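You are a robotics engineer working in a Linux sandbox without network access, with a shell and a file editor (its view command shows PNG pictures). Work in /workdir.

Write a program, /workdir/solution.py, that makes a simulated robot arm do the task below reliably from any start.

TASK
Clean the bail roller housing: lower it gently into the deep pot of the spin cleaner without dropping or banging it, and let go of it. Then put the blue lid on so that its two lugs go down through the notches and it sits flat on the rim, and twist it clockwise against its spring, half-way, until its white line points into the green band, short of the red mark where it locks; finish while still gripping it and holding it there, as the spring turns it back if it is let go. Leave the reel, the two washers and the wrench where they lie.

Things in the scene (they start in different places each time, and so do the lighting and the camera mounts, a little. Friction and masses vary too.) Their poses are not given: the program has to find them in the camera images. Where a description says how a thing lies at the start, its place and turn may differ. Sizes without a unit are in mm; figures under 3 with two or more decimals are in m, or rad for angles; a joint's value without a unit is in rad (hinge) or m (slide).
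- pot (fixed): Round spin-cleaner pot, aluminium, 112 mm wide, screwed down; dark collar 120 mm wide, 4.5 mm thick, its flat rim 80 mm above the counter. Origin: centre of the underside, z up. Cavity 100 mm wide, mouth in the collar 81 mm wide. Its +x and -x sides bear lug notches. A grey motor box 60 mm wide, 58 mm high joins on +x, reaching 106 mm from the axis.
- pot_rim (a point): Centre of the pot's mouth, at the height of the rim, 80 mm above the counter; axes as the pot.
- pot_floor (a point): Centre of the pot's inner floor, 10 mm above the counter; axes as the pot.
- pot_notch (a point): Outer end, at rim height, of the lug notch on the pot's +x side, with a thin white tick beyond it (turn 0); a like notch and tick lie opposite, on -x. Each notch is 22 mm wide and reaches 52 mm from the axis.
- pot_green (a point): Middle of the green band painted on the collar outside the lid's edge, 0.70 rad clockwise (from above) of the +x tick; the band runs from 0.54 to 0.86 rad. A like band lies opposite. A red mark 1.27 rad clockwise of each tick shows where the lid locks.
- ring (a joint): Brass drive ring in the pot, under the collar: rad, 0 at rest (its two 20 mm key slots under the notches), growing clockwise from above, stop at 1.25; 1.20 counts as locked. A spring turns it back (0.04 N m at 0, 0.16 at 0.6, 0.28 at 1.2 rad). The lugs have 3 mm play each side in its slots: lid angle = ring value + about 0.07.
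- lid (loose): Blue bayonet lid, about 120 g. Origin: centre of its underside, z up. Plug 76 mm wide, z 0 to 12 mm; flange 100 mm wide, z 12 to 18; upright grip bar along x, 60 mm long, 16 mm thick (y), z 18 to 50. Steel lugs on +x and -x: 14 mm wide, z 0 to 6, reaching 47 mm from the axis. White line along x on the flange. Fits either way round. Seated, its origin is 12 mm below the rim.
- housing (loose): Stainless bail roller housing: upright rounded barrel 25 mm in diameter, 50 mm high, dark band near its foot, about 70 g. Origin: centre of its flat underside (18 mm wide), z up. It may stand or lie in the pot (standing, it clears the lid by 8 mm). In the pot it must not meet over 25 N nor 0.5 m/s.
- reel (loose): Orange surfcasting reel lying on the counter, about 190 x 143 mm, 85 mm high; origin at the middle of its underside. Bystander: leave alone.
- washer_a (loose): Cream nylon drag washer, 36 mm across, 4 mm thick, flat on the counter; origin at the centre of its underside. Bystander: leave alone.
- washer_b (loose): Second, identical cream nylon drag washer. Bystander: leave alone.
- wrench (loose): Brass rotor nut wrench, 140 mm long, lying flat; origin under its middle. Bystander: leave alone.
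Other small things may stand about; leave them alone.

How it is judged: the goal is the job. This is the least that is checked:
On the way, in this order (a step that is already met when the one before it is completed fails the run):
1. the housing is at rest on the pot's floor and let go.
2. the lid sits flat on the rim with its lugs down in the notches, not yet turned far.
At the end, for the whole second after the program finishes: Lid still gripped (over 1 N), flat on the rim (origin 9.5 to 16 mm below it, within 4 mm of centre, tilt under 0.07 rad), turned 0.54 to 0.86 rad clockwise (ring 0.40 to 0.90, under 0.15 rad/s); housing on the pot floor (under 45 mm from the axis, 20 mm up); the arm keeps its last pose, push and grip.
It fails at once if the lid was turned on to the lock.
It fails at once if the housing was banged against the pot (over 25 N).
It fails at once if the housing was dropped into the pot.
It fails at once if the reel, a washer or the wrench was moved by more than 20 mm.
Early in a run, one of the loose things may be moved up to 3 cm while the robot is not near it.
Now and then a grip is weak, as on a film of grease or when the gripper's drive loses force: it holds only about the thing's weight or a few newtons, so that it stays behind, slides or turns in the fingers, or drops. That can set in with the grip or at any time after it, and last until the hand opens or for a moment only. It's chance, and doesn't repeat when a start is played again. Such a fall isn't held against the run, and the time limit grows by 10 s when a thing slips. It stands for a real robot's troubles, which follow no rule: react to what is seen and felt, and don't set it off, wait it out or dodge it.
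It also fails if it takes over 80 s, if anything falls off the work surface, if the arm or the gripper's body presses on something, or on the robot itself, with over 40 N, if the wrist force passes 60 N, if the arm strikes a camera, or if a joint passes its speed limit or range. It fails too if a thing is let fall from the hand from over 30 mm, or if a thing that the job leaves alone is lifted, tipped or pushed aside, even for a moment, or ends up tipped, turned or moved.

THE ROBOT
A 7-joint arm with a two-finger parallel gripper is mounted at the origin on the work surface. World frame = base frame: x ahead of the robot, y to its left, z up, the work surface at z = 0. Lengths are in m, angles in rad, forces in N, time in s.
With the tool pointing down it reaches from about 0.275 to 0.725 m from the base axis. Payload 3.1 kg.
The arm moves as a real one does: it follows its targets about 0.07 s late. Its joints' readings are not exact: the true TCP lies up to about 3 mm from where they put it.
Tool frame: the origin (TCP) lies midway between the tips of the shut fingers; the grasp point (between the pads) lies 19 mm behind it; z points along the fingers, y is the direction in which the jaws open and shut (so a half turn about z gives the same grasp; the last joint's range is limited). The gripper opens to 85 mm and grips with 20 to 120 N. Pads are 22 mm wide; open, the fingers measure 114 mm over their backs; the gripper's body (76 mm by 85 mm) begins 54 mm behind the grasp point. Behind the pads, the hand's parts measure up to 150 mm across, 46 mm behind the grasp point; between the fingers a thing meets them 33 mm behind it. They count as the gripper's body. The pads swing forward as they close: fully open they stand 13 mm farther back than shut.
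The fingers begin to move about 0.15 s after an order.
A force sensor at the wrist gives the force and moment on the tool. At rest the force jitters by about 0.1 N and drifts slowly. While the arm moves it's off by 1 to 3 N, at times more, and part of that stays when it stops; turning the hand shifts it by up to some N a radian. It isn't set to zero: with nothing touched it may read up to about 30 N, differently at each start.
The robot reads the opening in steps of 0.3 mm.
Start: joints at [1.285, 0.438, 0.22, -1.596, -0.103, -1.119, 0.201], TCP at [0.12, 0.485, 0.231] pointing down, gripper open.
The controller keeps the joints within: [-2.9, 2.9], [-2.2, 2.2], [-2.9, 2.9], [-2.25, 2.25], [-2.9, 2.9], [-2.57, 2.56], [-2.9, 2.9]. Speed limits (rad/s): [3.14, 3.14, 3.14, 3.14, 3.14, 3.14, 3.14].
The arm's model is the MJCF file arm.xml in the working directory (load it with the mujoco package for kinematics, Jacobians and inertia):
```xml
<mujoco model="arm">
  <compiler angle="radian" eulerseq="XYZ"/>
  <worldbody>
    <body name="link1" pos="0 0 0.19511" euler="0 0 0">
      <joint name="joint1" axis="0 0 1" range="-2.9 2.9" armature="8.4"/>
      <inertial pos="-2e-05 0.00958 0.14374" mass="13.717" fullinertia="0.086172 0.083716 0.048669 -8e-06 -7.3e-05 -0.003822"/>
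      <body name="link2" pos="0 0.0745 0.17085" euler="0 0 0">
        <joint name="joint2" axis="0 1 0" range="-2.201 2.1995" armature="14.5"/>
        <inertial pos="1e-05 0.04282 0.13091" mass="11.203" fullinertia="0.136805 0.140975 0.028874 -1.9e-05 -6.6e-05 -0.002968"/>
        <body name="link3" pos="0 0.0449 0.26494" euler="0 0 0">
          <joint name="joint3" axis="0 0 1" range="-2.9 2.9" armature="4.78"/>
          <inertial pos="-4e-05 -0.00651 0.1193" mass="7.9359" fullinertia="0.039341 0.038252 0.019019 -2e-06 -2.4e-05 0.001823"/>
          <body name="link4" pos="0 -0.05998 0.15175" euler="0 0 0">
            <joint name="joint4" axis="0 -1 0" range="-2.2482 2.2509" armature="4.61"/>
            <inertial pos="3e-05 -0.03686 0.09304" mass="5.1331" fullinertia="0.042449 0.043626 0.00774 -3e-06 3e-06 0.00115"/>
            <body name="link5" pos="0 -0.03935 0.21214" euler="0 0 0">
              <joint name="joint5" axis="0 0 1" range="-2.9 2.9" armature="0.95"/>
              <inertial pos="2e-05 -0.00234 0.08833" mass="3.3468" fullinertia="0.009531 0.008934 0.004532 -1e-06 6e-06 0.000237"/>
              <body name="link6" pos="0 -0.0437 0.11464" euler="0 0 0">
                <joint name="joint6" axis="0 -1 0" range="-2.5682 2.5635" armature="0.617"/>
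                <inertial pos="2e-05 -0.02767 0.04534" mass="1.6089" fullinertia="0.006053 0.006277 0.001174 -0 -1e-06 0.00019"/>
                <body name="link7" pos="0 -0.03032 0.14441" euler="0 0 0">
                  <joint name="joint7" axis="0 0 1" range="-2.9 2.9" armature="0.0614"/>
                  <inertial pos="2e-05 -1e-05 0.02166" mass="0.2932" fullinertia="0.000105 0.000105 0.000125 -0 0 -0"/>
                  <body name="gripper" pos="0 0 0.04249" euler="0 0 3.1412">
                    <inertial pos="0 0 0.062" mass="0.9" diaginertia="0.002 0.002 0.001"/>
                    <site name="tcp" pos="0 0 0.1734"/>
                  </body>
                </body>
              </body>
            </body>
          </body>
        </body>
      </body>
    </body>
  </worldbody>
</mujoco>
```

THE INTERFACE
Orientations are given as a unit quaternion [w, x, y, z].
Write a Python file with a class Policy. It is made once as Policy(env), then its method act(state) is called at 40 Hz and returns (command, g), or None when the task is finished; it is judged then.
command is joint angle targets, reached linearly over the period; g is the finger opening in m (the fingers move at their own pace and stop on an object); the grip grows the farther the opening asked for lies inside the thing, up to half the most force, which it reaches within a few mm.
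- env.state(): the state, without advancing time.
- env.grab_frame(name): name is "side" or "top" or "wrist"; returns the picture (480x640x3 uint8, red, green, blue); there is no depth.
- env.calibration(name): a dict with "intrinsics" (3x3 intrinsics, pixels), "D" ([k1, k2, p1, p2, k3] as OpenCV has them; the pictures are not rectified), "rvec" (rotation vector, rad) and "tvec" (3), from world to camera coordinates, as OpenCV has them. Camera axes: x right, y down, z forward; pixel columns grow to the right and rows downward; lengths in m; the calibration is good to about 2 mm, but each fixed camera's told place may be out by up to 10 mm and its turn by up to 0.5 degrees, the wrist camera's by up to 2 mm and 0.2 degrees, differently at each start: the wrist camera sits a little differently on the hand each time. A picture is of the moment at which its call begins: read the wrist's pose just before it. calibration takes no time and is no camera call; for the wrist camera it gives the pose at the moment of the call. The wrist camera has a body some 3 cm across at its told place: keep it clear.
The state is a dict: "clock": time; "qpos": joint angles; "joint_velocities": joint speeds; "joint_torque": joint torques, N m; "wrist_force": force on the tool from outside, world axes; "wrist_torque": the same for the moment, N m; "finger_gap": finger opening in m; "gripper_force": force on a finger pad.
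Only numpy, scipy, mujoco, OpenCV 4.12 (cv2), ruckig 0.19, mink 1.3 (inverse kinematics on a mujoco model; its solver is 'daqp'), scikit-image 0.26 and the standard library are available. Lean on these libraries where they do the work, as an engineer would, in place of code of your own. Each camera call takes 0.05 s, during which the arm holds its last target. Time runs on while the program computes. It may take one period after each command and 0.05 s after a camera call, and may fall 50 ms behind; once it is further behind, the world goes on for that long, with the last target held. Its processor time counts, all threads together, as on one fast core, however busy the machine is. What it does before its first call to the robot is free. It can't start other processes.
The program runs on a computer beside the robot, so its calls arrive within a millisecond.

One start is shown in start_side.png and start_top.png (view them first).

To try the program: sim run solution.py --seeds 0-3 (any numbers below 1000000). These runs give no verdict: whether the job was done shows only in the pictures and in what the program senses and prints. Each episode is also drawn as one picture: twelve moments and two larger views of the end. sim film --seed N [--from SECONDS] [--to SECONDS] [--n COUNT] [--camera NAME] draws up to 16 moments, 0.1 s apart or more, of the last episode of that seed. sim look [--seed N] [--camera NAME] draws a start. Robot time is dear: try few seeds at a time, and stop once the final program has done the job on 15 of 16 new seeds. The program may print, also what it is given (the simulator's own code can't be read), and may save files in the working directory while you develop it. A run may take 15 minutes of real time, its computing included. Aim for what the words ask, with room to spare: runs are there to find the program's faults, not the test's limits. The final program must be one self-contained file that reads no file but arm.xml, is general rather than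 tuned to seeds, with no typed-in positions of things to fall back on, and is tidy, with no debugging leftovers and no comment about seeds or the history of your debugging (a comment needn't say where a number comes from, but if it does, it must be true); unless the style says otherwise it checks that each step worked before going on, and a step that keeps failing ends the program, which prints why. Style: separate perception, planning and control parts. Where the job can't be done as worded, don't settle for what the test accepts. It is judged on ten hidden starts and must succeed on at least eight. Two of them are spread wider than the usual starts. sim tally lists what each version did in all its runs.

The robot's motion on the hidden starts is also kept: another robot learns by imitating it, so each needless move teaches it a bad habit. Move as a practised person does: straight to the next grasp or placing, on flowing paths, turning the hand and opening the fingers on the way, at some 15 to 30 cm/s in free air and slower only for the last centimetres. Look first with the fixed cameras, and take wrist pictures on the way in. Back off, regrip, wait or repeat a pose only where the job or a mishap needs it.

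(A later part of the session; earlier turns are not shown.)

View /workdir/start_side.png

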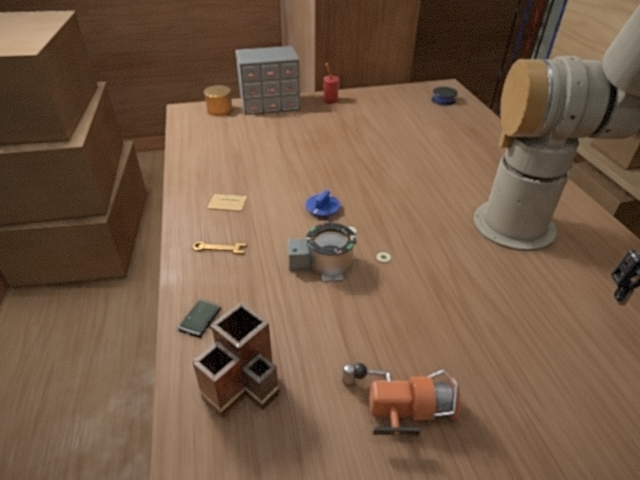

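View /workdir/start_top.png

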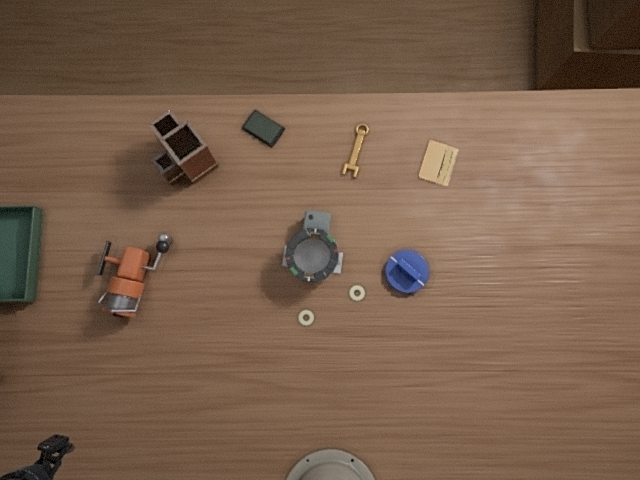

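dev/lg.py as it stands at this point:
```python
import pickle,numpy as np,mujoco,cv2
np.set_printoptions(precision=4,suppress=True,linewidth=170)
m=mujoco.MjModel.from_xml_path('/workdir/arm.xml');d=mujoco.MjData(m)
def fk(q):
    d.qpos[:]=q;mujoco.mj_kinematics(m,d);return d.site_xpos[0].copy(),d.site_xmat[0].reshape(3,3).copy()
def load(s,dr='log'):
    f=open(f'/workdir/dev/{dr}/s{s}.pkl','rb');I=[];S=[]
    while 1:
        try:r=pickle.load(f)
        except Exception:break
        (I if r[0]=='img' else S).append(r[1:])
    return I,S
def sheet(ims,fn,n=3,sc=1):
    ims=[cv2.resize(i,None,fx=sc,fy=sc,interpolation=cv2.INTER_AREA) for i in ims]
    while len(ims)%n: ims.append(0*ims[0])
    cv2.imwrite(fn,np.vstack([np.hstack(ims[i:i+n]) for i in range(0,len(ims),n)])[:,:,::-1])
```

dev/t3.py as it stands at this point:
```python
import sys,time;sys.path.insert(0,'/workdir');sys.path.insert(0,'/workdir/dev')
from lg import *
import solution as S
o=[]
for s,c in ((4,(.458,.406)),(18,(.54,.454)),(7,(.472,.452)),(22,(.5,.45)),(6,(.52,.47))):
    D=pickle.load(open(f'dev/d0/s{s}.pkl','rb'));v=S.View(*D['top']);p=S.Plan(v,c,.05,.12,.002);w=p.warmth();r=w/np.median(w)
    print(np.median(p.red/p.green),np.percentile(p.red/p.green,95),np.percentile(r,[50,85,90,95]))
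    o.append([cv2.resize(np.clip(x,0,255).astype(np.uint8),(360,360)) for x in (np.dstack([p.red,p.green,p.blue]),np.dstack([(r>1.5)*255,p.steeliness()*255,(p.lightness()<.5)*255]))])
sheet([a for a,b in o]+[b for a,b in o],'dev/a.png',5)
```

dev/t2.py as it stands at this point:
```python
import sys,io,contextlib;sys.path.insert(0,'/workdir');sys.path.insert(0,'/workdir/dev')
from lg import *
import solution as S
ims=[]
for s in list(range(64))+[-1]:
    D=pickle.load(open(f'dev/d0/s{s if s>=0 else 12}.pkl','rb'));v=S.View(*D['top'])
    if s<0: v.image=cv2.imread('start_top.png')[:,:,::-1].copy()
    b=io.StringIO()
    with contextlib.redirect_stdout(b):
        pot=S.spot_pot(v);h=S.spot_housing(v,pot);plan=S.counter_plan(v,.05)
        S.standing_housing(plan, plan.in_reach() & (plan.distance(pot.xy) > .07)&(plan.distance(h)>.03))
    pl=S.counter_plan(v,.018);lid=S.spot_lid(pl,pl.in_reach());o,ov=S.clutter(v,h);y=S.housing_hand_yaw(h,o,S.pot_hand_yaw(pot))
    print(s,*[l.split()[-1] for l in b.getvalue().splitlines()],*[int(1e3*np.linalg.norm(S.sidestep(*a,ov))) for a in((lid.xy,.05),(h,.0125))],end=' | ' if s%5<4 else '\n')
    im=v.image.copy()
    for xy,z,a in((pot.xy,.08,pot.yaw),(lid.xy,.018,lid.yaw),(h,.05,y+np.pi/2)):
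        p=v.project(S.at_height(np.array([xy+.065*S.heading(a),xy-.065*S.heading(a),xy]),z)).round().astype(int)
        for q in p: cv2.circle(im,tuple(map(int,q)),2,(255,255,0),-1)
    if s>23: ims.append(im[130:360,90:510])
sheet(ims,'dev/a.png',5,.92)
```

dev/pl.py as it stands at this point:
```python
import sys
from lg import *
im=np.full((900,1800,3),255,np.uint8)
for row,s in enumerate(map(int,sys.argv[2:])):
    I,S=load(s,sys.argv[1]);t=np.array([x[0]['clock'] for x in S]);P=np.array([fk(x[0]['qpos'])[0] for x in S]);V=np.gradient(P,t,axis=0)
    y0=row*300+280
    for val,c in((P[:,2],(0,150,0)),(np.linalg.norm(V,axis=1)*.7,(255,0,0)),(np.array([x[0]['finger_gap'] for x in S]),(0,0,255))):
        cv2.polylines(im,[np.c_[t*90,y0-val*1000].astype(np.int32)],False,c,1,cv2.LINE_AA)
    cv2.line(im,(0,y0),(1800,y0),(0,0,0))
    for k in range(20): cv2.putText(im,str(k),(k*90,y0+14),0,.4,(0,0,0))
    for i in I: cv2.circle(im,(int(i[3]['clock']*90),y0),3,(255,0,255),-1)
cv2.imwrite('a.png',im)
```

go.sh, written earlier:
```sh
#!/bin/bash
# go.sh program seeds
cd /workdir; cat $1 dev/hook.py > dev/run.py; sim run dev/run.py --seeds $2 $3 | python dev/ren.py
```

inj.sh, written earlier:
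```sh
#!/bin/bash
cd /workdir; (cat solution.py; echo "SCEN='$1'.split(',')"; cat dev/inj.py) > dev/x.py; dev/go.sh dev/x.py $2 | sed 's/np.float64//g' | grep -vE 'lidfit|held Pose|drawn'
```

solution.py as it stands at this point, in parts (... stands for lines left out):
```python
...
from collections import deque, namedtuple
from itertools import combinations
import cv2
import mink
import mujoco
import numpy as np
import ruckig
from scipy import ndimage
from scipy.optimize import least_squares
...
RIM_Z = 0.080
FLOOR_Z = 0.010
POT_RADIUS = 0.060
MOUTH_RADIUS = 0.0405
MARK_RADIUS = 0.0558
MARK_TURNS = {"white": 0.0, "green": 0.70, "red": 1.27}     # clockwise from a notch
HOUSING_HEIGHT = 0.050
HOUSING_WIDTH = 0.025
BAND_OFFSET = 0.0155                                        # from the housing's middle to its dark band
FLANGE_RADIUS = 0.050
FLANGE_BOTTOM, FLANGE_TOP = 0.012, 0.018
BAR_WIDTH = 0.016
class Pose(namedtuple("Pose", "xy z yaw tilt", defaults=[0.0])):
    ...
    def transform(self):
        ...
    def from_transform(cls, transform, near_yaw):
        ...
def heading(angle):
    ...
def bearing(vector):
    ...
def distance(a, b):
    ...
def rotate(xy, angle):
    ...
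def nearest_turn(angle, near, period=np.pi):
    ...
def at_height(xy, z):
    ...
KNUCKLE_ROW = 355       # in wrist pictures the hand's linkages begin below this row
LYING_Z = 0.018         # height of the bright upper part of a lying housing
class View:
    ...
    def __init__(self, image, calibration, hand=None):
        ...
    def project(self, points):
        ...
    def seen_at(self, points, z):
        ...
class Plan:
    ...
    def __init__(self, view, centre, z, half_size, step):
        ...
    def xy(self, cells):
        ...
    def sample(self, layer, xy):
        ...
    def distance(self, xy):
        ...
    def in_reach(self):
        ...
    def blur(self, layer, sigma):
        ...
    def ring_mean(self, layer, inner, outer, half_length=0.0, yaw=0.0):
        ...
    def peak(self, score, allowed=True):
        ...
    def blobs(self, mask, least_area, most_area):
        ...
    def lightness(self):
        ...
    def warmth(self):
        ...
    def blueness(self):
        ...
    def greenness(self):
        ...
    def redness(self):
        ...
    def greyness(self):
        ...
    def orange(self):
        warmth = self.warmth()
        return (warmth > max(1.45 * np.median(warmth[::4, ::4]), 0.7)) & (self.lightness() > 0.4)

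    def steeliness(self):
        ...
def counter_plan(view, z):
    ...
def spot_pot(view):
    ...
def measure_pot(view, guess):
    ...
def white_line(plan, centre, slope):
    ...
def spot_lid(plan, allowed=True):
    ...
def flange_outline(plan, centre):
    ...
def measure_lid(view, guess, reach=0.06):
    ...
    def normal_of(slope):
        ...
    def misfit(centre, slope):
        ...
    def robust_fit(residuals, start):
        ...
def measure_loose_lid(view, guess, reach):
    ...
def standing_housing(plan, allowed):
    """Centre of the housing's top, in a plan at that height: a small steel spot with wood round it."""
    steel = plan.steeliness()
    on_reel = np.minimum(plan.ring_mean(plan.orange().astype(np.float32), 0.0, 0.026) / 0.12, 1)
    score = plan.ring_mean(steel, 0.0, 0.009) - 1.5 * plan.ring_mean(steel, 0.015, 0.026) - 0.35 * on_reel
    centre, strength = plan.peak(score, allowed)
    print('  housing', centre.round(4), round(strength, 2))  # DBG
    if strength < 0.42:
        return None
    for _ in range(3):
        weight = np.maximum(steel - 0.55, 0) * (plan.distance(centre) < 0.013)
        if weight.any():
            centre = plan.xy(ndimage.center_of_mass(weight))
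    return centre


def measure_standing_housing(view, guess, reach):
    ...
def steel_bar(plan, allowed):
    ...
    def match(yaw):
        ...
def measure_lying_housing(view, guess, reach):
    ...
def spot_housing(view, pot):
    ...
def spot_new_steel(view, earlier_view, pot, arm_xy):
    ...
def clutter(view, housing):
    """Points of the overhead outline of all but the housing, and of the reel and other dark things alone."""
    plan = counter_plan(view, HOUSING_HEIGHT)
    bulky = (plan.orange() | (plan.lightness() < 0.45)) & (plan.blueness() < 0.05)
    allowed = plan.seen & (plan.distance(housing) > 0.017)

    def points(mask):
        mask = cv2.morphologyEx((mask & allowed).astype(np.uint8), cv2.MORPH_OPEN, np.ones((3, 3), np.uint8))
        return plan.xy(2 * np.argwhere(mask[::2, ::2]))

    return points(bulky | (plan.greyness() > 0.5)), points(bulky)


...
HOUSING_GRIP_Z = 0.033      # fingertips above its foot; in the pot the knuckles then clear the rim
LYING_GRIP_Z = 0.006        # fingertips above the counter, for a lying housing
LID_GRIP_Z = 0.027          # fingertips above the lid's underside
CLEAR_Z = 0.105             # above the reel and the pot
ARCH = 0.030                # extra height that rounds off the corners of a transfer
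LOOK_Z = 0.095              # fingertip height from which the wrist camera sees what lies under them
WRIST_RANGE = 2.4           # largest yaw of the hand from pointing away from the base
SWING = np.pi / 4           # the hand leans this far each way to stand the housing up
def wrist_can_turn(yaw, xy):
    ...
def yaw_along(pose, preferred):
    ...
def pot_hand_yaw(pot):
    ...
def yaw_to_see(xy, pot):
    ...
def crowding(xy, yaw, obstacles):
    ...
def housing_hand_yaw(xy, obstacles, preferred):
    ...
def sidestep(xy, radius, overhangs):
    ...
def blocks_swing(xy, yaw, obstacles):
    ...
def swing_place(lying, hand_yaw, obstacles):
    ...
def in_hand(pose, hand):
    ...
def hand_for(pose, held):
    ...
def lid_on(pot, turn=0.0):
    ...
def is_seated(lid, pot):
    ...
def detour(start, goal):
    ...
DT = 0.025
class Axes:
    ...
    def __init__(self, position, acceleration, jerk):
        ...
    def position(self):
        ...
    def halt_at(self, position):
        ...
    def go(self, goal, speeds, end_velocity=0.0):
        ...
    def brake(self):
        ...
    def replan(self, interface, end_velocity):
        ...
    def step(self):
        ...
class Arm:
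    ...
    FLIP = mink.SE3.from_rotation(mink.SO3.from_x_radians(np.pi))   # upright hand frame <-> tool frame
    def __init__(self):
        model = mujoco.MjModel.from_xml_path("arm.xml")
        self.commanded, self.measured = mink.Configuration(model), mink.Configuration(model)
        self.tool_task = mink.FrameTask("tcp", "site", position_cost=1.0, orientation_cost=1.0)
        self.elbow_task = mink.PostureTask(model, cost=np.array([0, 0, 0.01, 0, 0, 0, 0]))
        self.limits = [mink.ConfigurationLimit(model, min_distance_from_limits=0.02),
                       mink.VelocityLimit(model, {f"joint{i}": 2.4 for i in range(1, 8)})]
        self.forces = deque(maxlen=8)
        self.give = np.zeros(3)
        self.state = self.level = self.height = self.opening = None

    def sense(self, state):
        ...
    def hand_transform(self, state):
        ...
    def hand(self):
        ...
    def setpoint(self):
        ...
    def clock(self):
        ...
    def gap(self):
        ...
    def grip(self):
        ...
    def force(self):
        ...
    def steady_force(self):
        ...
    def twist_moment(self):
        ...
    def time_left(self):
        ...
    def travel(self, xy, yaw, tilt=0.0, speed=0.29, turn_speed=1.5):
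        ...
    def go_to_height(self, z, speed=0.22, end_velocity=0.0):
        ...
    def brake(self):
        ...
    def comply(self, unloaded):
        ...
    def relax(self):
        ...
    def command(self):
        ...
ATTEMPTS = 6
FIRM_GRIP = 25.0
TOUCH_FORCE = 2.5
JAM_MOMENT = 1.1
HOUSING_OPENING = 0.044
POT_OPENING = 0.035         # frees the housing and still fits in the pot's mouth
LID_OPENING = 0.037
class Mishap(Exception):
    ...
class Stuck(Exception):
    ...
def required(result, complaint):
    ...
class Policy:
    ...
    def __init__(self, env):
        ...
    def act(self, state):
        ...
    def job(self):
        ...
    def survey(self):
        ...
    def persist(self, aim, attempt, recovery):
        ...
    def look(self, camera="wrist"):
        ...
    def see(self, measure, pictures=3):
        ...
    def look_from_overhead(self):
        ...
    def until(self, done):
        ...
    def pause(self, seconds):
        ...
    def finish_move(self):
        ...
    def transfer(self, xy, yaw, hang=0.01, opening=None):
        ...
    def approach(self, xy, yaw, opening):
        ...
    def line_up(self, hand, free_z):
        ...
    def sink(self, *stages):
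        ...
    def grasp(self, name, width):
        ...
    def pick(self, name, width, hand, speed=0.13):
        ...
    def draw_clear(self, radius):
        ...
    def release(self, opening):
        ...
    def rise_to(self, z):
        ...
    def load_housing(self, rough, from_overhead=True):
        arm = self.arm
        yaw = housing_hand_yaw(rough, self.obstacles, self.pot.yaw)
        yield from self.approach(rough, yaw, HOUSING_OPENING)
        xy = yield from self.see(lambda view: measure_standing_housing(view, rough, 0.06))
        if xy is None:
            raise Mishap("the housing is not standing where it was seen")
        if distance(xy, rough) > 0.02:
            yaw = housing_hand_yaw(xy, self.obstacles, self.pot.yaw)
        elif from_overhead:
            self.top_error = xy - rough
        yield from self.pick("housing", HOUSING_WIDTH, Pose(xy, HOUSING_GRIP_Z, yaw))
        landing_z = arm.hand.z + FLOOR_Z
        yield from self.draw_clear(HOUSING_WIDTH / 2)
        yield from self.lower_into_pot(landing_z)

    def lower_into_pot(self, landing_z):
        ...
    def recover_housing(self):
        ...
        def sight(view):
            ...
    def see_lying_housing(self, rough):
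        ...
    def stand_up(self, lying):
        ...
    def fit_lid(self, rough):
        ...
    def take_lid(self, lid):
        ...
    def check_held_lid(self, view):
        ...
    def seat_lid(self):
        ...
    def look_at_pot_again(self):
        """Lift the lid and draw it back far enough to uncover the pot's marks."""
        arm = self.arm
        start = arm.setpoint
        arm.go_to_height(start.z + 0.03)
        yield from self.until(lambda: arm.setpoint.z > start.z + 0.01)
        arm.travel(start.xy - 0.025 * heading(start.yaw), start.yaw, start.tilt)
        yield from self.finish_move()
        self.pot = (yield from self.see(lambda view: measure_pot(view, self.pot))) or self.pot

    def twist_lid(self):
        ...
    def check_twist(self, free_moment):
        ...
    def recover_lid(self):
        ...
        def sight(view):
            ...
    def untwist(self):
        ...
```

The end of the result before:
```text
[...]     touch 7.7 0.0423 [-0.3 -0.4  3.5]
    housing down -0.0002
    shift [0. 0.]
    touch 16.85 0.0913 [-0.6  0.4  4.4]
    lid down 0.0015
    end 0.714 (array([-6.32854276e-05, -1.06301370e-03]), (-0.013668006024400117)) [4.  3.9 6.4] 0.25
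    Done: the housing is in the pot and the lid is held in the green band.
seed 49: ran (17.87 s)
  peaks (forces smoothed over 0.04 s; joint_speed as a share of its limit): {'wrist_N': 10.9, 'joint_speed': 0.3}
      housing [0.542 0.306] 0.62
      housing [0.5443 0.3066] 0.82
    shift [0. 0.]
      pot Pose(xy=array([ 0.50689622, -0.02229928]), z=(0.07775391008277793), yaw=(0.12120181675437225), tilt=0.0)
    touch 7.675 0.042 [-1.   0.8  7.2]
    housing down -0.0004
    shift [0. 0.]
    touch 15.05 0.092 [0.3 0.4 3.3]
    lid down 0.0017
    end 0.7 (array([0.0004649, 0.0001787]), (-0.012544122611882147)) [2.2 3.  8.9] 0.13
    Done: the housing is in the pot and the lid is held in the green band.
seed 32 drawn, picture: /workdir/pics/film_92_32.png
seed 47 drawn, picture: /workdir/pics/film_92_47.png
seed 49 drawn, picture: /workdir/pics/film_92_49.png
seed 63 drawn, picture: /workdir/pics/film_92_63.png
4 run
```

```bash
cd /workdir; cat > dev/t3.py <<'E'
import sys,time;sys.path.insert(0,'/workdir');sys.path.insert(0,'/workdir/dev')
from lg import *
import solution as S
o=[]
for s in (43,58,4,18,55):
    D=pickle.load(open(f'dev/d0/s{s}.pkl','rb'));v=S.View(*D['top']);pot=S.spot_pot(v);h=S.spot_housing(v,pot);p=S.counter_plan(v,.05)
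    c=S.standing_housing(p, p.in_reach() & (p.distance(pot.xy) > .07)&(p.distance(h)>.03));r,k=((c-p.corner)/.002).astype(int)
    w=p.warmth();print(np.median(w),np.percentile(w[r-30:r+30,k-30:k+30],[80,90,95]))
    o.append([cv2.resize(np.clip(x[r-40:r+40,k-40:k+40],0,255).astype(np.uint8),(360,360)) for x in (np.dstack([p.red,p.green,p.blue]),np.dstack([p.orange()*255,p.steeliness()*255,0*w]))])
sheet([a for a,b in o]+[b for a,b in o],'dev/a.png',5)
E
python dev/t3.py; cd dev; python -c "
from lg import *
print([round(i[3]['clock'],1) for i in load(32)[0]])"; cd ..; sim film --seed 32 --from 12 --to 14 --n 8 --camera wrist
```

View /workdir/dev/a.png

```text
  housing [0.58 0.33] 0.78
  housing [0.502 0.442] 0.58
0.39665455 [0.7138 0.7747 0.8242]
  housing [ 0.606 -0.164] 0.64
  housing [0.52  0.438] 0.58
0.40101075 [0.7673 0.8155 0.865 ]
  housing [ 0.626 -0.29 ] 0.73
  housing [0.458 0.406] 0.52
0.41494384 [0.7898 0.8575 0.9163]
  housing [ 0.542 -0.18 ] 0.73
  housing [0.54  0.454] 0.55
0.4054651 [0.7185 0.804  0.8452]
  housing [ 0.466 -0.298] 0.73
  housing [0.42  0.454] 0.52
0.40889564 [0.6371 0.7648 0.8255]
[0.0, 2.9, 6.5, 11.3, 15.1, 17.0, 18.4]
picture: /workdir/pics/part_0_32.png
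```

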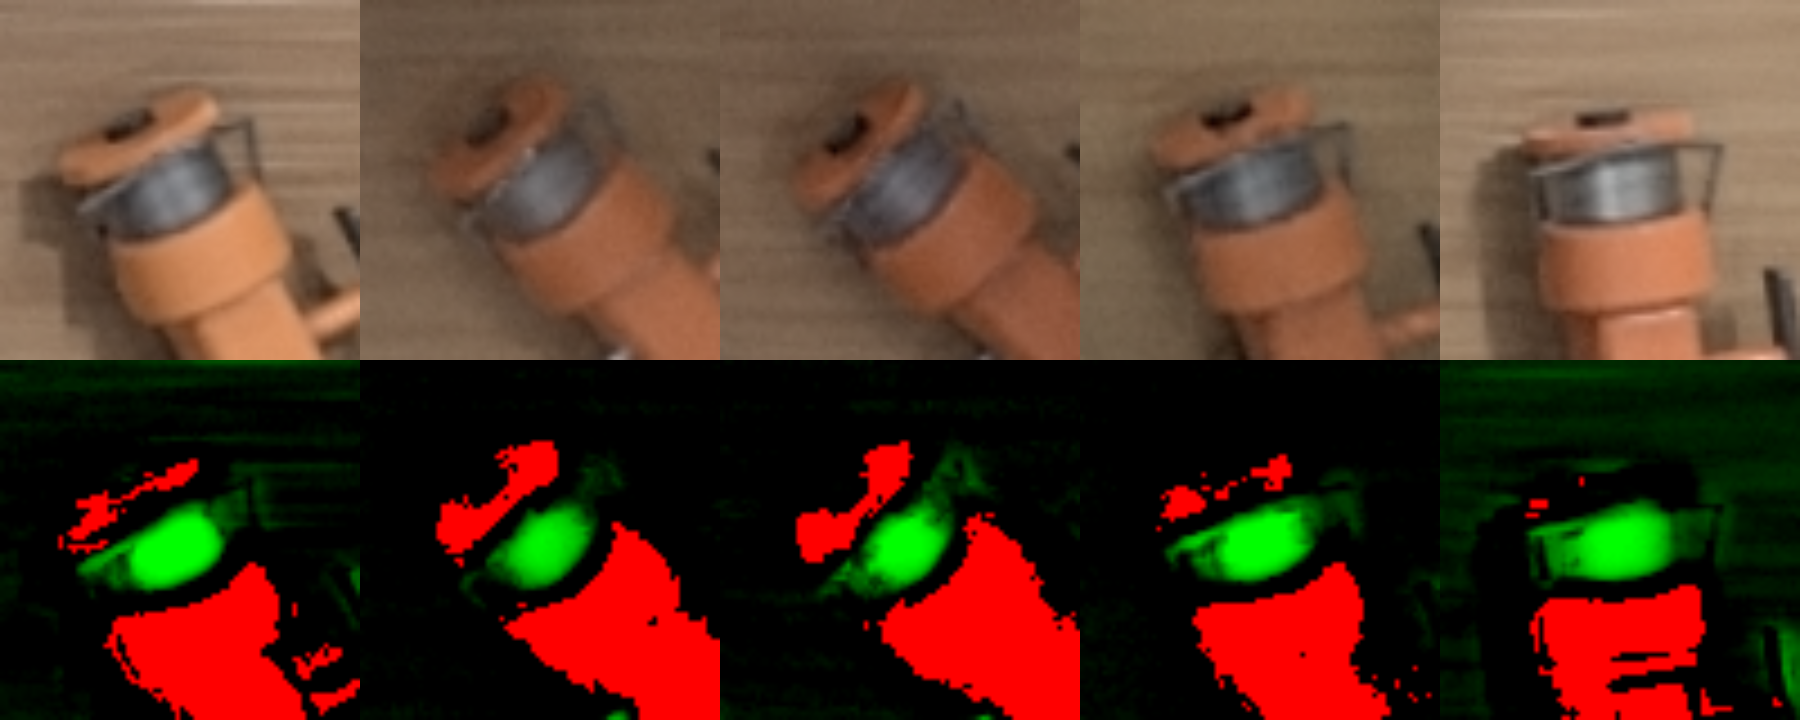

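```bash
cd /workdir; sed -i 's/0.0, 0.026) \/ 0.12, 1)/0.0, 0.036) \/ 0.15, 1)/; s/\[::4, ::4\]), 0.7))/[::4, ::4]), 0.66))/; s/measure_standing_housing(view, rough, 0.06))/measure_standing_housing(view, rough, 0.065))/' solution.py; python dev/t2.py; dev/inj.sh Loff 12
```

View /workdir/pics/part_0_32.png

```text
0 0.7 0.35 0 0 | 1 0.75 0.34 0 0 | 2 0.62 0.37 0 0 | 3 0.71 0.28 0 0 | 4 0.73 0.37 0 0
5 0.75 0.39 0 0 | 6 0.7 0.26 0 0 | 7 0.7 0.3 0 0 | 8 0.78 0.37 0 0 | 9 0.72 0.35 0 0
10 0.78 0.38 0 0 | 11 0.7 0.28 0 0 | 12 0.81 0.23 0 0 | 13 0.75 0.26 0 0 | 14 0.75 0.37 12 0
15 0.57 0.24 0 0 | 16 0.8 0.31 0 0 | 17 0.73 0.35 0 0 | 18 0.73 0.24 0 0 | 19 0.66 0.29 0 0
20 0.69 0.28 0 0 | 21 0.69 0.27 0 0 | 22 0.82 0.31 0 0 | 23 0.85 0.27 0 0 | 24 0.63 0.26 0 0
25 0.74 0.29 0 0 | 26 0.68 0.3 0 0 | 27 0.78 0.39 0 0 | 28 0.71 0.3 0 0 | 29 0.88 0.46 0 0
30 0.6 0.27 0 0 | 31 0.76 0.37 0 0 | 32 0.73 0.29 24 0 | 33 0.73 0.37 0 0 | 34 0.67 0.29 0 0
35 0.62 0.29 0 0 | 36 0.81 0.32 0 0 | 37 0.76 0.33 0 0 | 38 0.68 0.35 0 0 | 39 0.77 0.32 0 0
40 0.68 0.34 0 0 | 41 0.68 0.34 0 0 | 42 0.63 0.33 0 0 | 43 0.78 0.31 0 0 | 44 0.6 0.24 0 0
45 0.7 0.28 0 0 | 46 0.81 0.34 0 0 | 47 0.6 0.3 0 0 | 48 0.78 0.32 12 0 | 49 0.62 0.29 0 0
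50 0.79 0.26 0 0 | 51 0.78 0.39 0 0 | 52 0.85 0.24 0 0 | 53 0.74 0.28 0 0 | 54 0.72 0.25 0 0
55 0.73 0.5 0 0 | 56 0.75 0.32 0 0 | 57 0.77 0.42 0 0 | 58 0.64 0.32 0 0 | 59 0.77 0.3 0 0
60 0.72 0.27 0 0 | 61 0.77 0.3 0 0 | 62 0.63 0.28 0 0 | 63 0.76 0.3 0 0 | -1 0.67 0.23 0 12
seed 12: ran (27.12 s)
  peaks (forces smoothed over 0.04 s; joint_speed as a share of its limit): {'wrist_N': 16.41, 'joint_speed': 0.27}
  printed:
    look top 0.0 [0.1186 0.4845 0.2275]
      housing [0.558 0.12 ] 0.8
    look wrist 2.27 [0.5409 0.1339 0.1393]
      housing [0.5796 0.1213] 0.9
    shift [0. 0.]
    look wrist 5.5 [ 0.5175 -0.0046  0.1661]
      pot Pose(xy=array([ 0.50646167, -0.02741765]), z=(0.07999374160529951), yaw=(-0.3237497631309667), tilt=0.0)
    touch 7.85 0.0421 [-0.2  0.4  6.2]
    housing down -0.0003
    look wrist 9.62 [ 0.4787 -0.1833  0.1439]
    shift [0. 0.]
    look wrist 12.57 [ 0.5052 -0.0427  0.1621]
    touch 13.675 0.1054 [-3.4 -0.  13.4]
    lid down 0.012
    look wrist 13.68 [ 0.5102 -0.0242  0.1054]
    The lid has landed on top of the collar.
    look wrist 14.57 [ 0.4857 -0.0164  0.1357]
    look wrist 14.78 [ 0.4859 -0.0164  0.1356]
    look wrist 14.97 [ 0.4862 -0.0163  0.1356]
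    look wrist 15.03 [ 0.4861 -0.0162  0.1356]
    touch 16.325 0.1055 [-0.5  0.   7.9]
    lid down 0.0119
    look wrist 16.32 [ 0.5101 -0.0242  0.1055]
    The lid has landed on top of the collar.
    look wrist 17.2 [ 0.4852 -0.0175  0.1357]
    look wrist 17.4 [ 0.4858 -0.0169  0.1357]
    look wrist 17.6 [ 0.486  -0.0166  0.1357]
    look wrist 17.65 [ 0.486  -0.0164  0.1357]
    touch 18.95 0.1055 [-0.1  0.2  4.7]
    lid down 0.0119
    look wrist 18.95 [ 0.5101 -0.0242  0.1055]
    The lid has landed on top of the collar.
    Mishap at 18.9 s: the lid does not go down into the mouth.
    look wrist 19.32 [ 0.5104 -0.0244  0.1049]
    look wrist 20.52 [ 0.5093 -0.0235  0.1165]
    touch 21.3 0.1124 [-2.6  0.7  9.4]
    lid down 0.013
    look wrist 21.3 [ 0.5117 -0.0244  0.1124]
    The lid has landed on top of the collar.
    look wrist 22.18 [ 0.487  -0.0183  0.1427]
    look wrist 22.23 [ 0.4876 -0.0179  0.1428]
    touch 24.3 0.1007 [-1.1  0.3  3.8]
    lid down 0.0011
    look wrist 24.3 [ 0.507  -0.0281  0.1007]
    look wrist 25.75 [ 0.5075 -0.0281  0.1005]
    end 0.686 (array([ 6.27665301e-04, -7.97472815e-05]), (-0.011912624121831944)) [2.7 0.8 8.2] 0.58
    Done: the housing is in the pot and the lid is held in the green band.
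1 run
```

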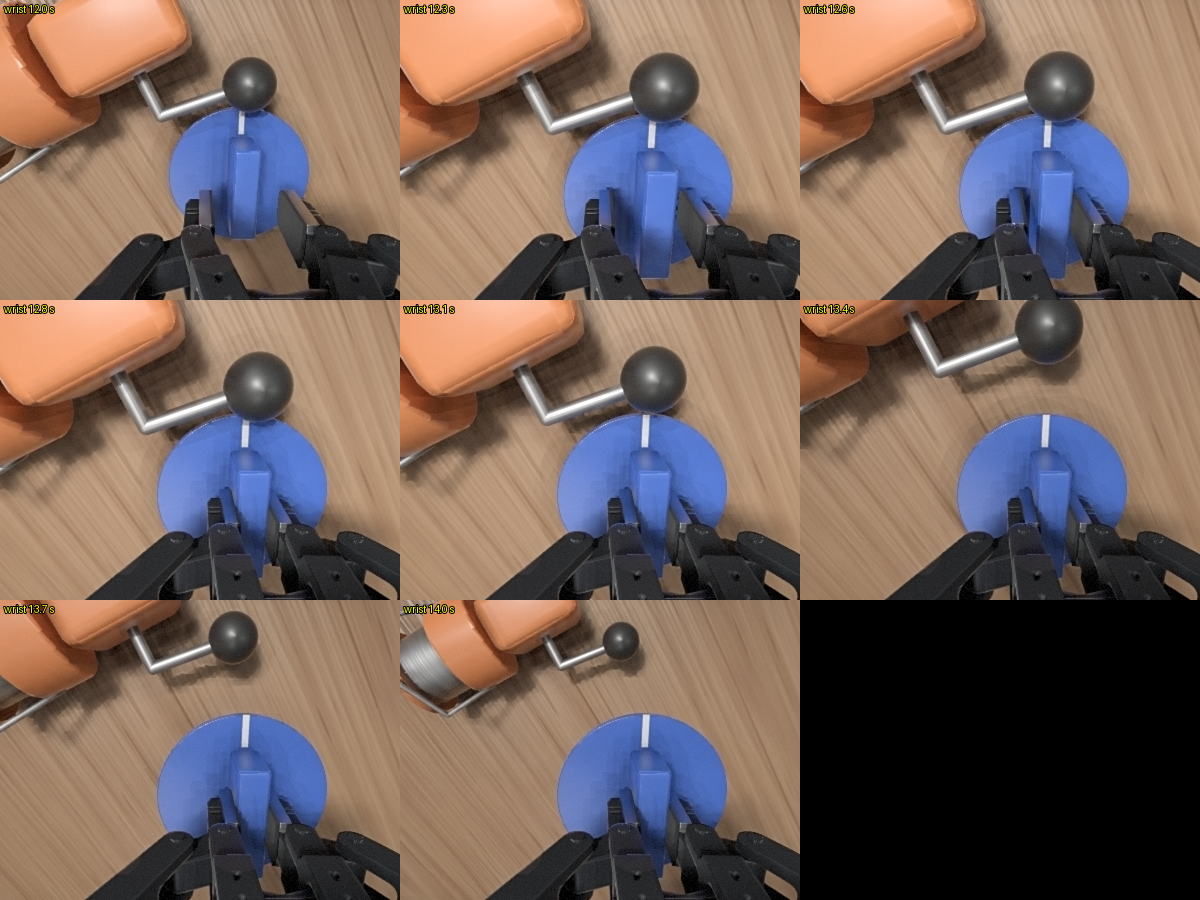

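```bash
cd /workdir; python - <<'E'
s=open('solution.py').read()
def rep(a,b):
    global s
    assert s.count(a)==1,a
    s=s.replace(a,b)
rep("start.xy - 0.025 * heading","start.xy - 0.045 * heading")
rep("(plan.orange() | (plan.lightness() < 0.45)) &","(plan.orange() | (plan.lightness() < 0.45) | (plan.steeliness() > 0.75)) &")
rep("and of the reel and other dark things alone.","and of the bulky things (reel, pot) alone.")
open('solution.py','w').write(s)
E
python dev/t2.py | tr '|' '\n' | awk '$4+$5>0'; dev/inj.sh Loff 12 | tail -14; dev/go.sh solution.py 16-23 > dev/o.txt; sed 's/np.float64//g' dev/o.txt| grep -E 'seed.*ran|peaks|Mishap|Giv|end|down|Done|Err|rror|line '
```

```text
 14 0.75 0.37 12 0
 17 0.73 0.35 12 0 
 32 0.73 0.29 24 0 
 48 0.78 0.32 12 0 
 -1 0.67 0.23 0 12
    look wrist 12.57 [ 0.5052 -0.0427  0.1621]
    touch 13.675 0.1054 [-3.4 -0.  13.4]
    lid down 0.012
    look wrist 13.68 [ 0.5102 -0.0242  0.1054]
    The lid has landed on top of the collar.
    look wrist 14.68 [ 0.4675 -0.0104  0.1365]
    look wrist 14.72 [ 0.4677 -0.0104  0.1363]
    touch 17.05 0.0936 [-1.   1.3 12.1]
    lid down -0.0003
    look wrist 17.05 [ 0.5065 -0.0273  0.0936]
    look wrist 18.5 [ 0.5071 -0.0273  0.0936]
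    end 0.702 (array([ 0.00083644, -0.00037709]), (-0.011919704151129362)) [1.8 0.5 8.6] 0.57
    Done: the housing is in the pot and the lid is held in the green band.
1 run
seed 16: ran (18.95 s)
  peaks (forces smoothed over 0.04 s; joint_speed as a share of its limit): {'wrist_N': 15.6, 'joint_speed': 0.49}
    housing down -0.0002
    lid down 0.0005
    end 0.7 (array([ 0.00046281, -0.00023941]), (-0.012193148358198264)) [3.4 5.  9.1] 0.13
    Done: the housing is in the pot and the lid is held in the green band.
seed 17: ran (20.47 s)
  peaks (forces smoothed over 0.04 s; joint_speed as a share of its limit): {'wrist_N': 8.01, 'joint_speed': 0.3}
    housing down -0.0003
    lid down 0.0
    end 0.705 (array([ 3.31532242e-04, -1.67838720e-05]), (-0.012056728842136322)) [ 1.1 -1.1  7.9] -0.01
    Done: the housing is in the pot and the lid is held in the green band.
seed 18: ran (18.92 s)
  peaks (forces smoothed over 0.04 s; joint_speed as a share of its limit): {'wrist_N': 13.53, 'joint_speed': 0.53}
    housing down -0.0003
    lid down 0.0006
    end 0.697 (array([-0.00012569,  0.00034211]), (-0.011995934159911653)) [ 4.7 -0.8  6.9] -0.01
    Done: the housing is in the pot and the lid is held in the green band.
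seed 19: ran (19.0 s)
  peaks (forces smoothed over 0.04 s; joint_speed as a share of its limit): {'wrist_N': 18.8, 'joint_speed': 0.35}
    housing down -0.0003
    lid down 0.0016
    end 0.69 (array([-0.00011014,  0.0005134 ]), (-0.01178133226461009)) [-1.8 -1.9 20. ] 0.23
    Done: the housing is in the pot and the lid is held in the green band.
seed 20: ran (19.0 s)
  peaks (forces smoothed over 0.04 s; joint_speed as a share of its limit): {'wrist_N': 14.24, 'joint_speed': 0.41}
    housing down -0.0003
    lid down 0.0007
    end 0.71 (array([ 5.49371548e-05, -8.17056054e-05]), (-0.012296668036877262)) [ 1.6 -1.3 10.2] 0.2
    Done: the housing is in the pot and the lid is held in the green band.
seed 21: ran (19.9 s)
  peaks (forces smoothed over 0.04 s; joint_speed as a share of its limit): {'wrist_N': 8.68, 'joint_speed': 0.3}
    housing down -0.0003
    lid down 0.0004
    end 0.693 (array([4.71875550e-04, 2.06153109e-05]), (-0.012114863747447885)) [-0.1 -0.1  5.9] 0.42
    Done: the housing is in the pot and the lid is held in the green band.
seed 22: ran (20.17 s)
  peaks (forces smoothed over 0.04 s; joint_speed as a share of its limit): {'wrist_N': 8.35, 'joint_speed': 0.28}
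    housing down -0.0001
    lid down 0.0002
    end 0.7 (array([ 0.00042391, -0.00020071]), (-0.012295401833996356)) [2.7 3.9 5.9] -0.01
    Done: the housing is in the pot and the lid is held in the green band.
seed 23: ran (20.5 s)
  peaks (forces smoothed over 0.04 s; joint_speed as a share of its limit): {'wrist_N': 9.97, 'joint_speed': 0.48}
    Mishap at 3.8 s: the load slipped out of the fingers.
    housing down -0.0001
    lid down 0.0006
    end 0.711 (array([ 0.00041782, -0.00022797]), (-0.011565568558982928)) [-1.3  3.2 10.8] 0.05
    Done: the housing is in the pot and the lid is held in the green band.
```

```bash
cd /workdir; python - <<'E'
s=open('solution.py').read()
def rep(a,b):
    global s
    assert s.count(a)==1,a
    s=s.replace(a,b)
rep('''"arm.xml")
''','''"arm.xml")
        model.jnt_range[3, 1] = -0.12       # keep the elbow from straightening and flipping over
''')
open('dev/dbg.py','w').write(s)
open('solution.py','w').write(''.join(l for l in s.splitlines(True) if '# DBG' not in l))
E
cat > dev/fz.py <<'E'
import sys;sys.path.insert(0,'/workdir')
import numpy as np,solution as S
r=np.random.default_rng(0);bad=0
a=S.Axes([.5,0,0,0],[.7,.7,4,1.8],[4,4,25,10]);h=S.Axes([.1],[.8],[6.]);g=a.position
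for i in range(60000):
    try:
        if r.random()<.1:a.brake();h.brake()
        else:
            g=(g if r.random()<.6 else a.position)+r.normal(size=4)*10.**r.uniform(-9,-.5)*(r.random(4)<.7);g=np.clip(g,-1,1)
            v=r.uniform(.2,.29);a.go(g,[v,v,1.5,.7]);sp=r.uniform(.007,.2);h.go([r.uniform(0,.2)],[sp],-r.choice([0,sp*.2]))
    except Exception as e: bad+=1;print(str(e)[:150]) if bad<3 else 0
    for _ in range(r.integers(0,30)):a.step();h.step()
print('errors',bad)
arm=S.Arm();q=np.array([1.285,.438,.22,-1.596,-.103,-1.119,.201]);arm.sense({'qpos':q,'wrist_force':np.zeros(3),'finger_gap':.085})
for xy,z,yaw in(((.7,.27),.168,0),((.7,.27),.03,0),((.7,.27),.168,0),((.55,0),.16,0),((.28,0),.03,0),((.28,0),.17,2.3),((.3,-.45),.16,-3.3)):
    arm.travel(np.array(xy),yaw);arm.go_to_height(z);m=0
    while arm.time_left>0:
        n,_=arm.command();m=max(m,abs(n-q).max()*40);q=n
    arm.state['qpos']=q;print(xy,z,q.round(2),round(m,2),((arm.hand.xy-xy)*1e3).round(1),round((arm.hand.z-z)*1e3,1))
E
python dev/fz.py; python -m pyflakes solution.py 2>/dev/null; awk 'length>120' solution.py; grep -n print solution.py; wc -l solution.py; cd dev; python pl.py log 23 17 19
```

View /workdir/dev/a.png

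```text

[ruckig] error in step 2 in dof: 3 for t sync: 0.000000 input: 
inp.synchronization = Synchronization.Phase
inp.current_position = [0.716827785897345
errors 1
(0.7, 0.27) 0.168 [ 0.23  1.14  0.98 -0.4  -0.87 -1.76  0.57] 2.4 [-2.9 -1.1] -0.7
(0.7, 0.27) 0.03 [ 0.4   1.41  0.4  -0.18 -0.4  -1.56  0.47] 2.4 [-0.9 -0.4] -0.1
(0.7, 0.27) 0.168 [ 0.23  1.14  0.98 -0.41 -0.87 -1.76  0.57] 2.4 [-2.8 -1.1] -0.7
(0.55, 0) 0.16 [-0.04  0.62  0.22 -1.51 -0.15 -1.02  0.22] 2.4 [0. 0.] 0.0
(0.28, 0) 0.03 [ 0.34  0.68 -0.24 -2.23  0.56 -0.29 -0.39] 2.4 [0.2 0. ] -0.1
(0.28, 0) 0.17 [ 0.33  0.2  -0.15 -2.23  0.05 -0.71 -2.16] 1.5 [0.3 0. ] 0.2
(0.3, -0.45) 0.16 [-1.02  0.61  0.22 -1.55 -0.15 -1.    2.54] 1.36 [-0.  0.] -0.0
718:            print(f"Giving up: {reason}.")
727:        print("Done: the housing is in the pot and the lid is held in the green band.")
745:                print(f"Mishap at {self.arm.clock:.1f} s: {mishap}.")
952:            print("The housing fell over the pot and is not on the counter, so it is in the pot.")
1045:            print("The lid has landed on top of the collar.")
1118 solution.py
```

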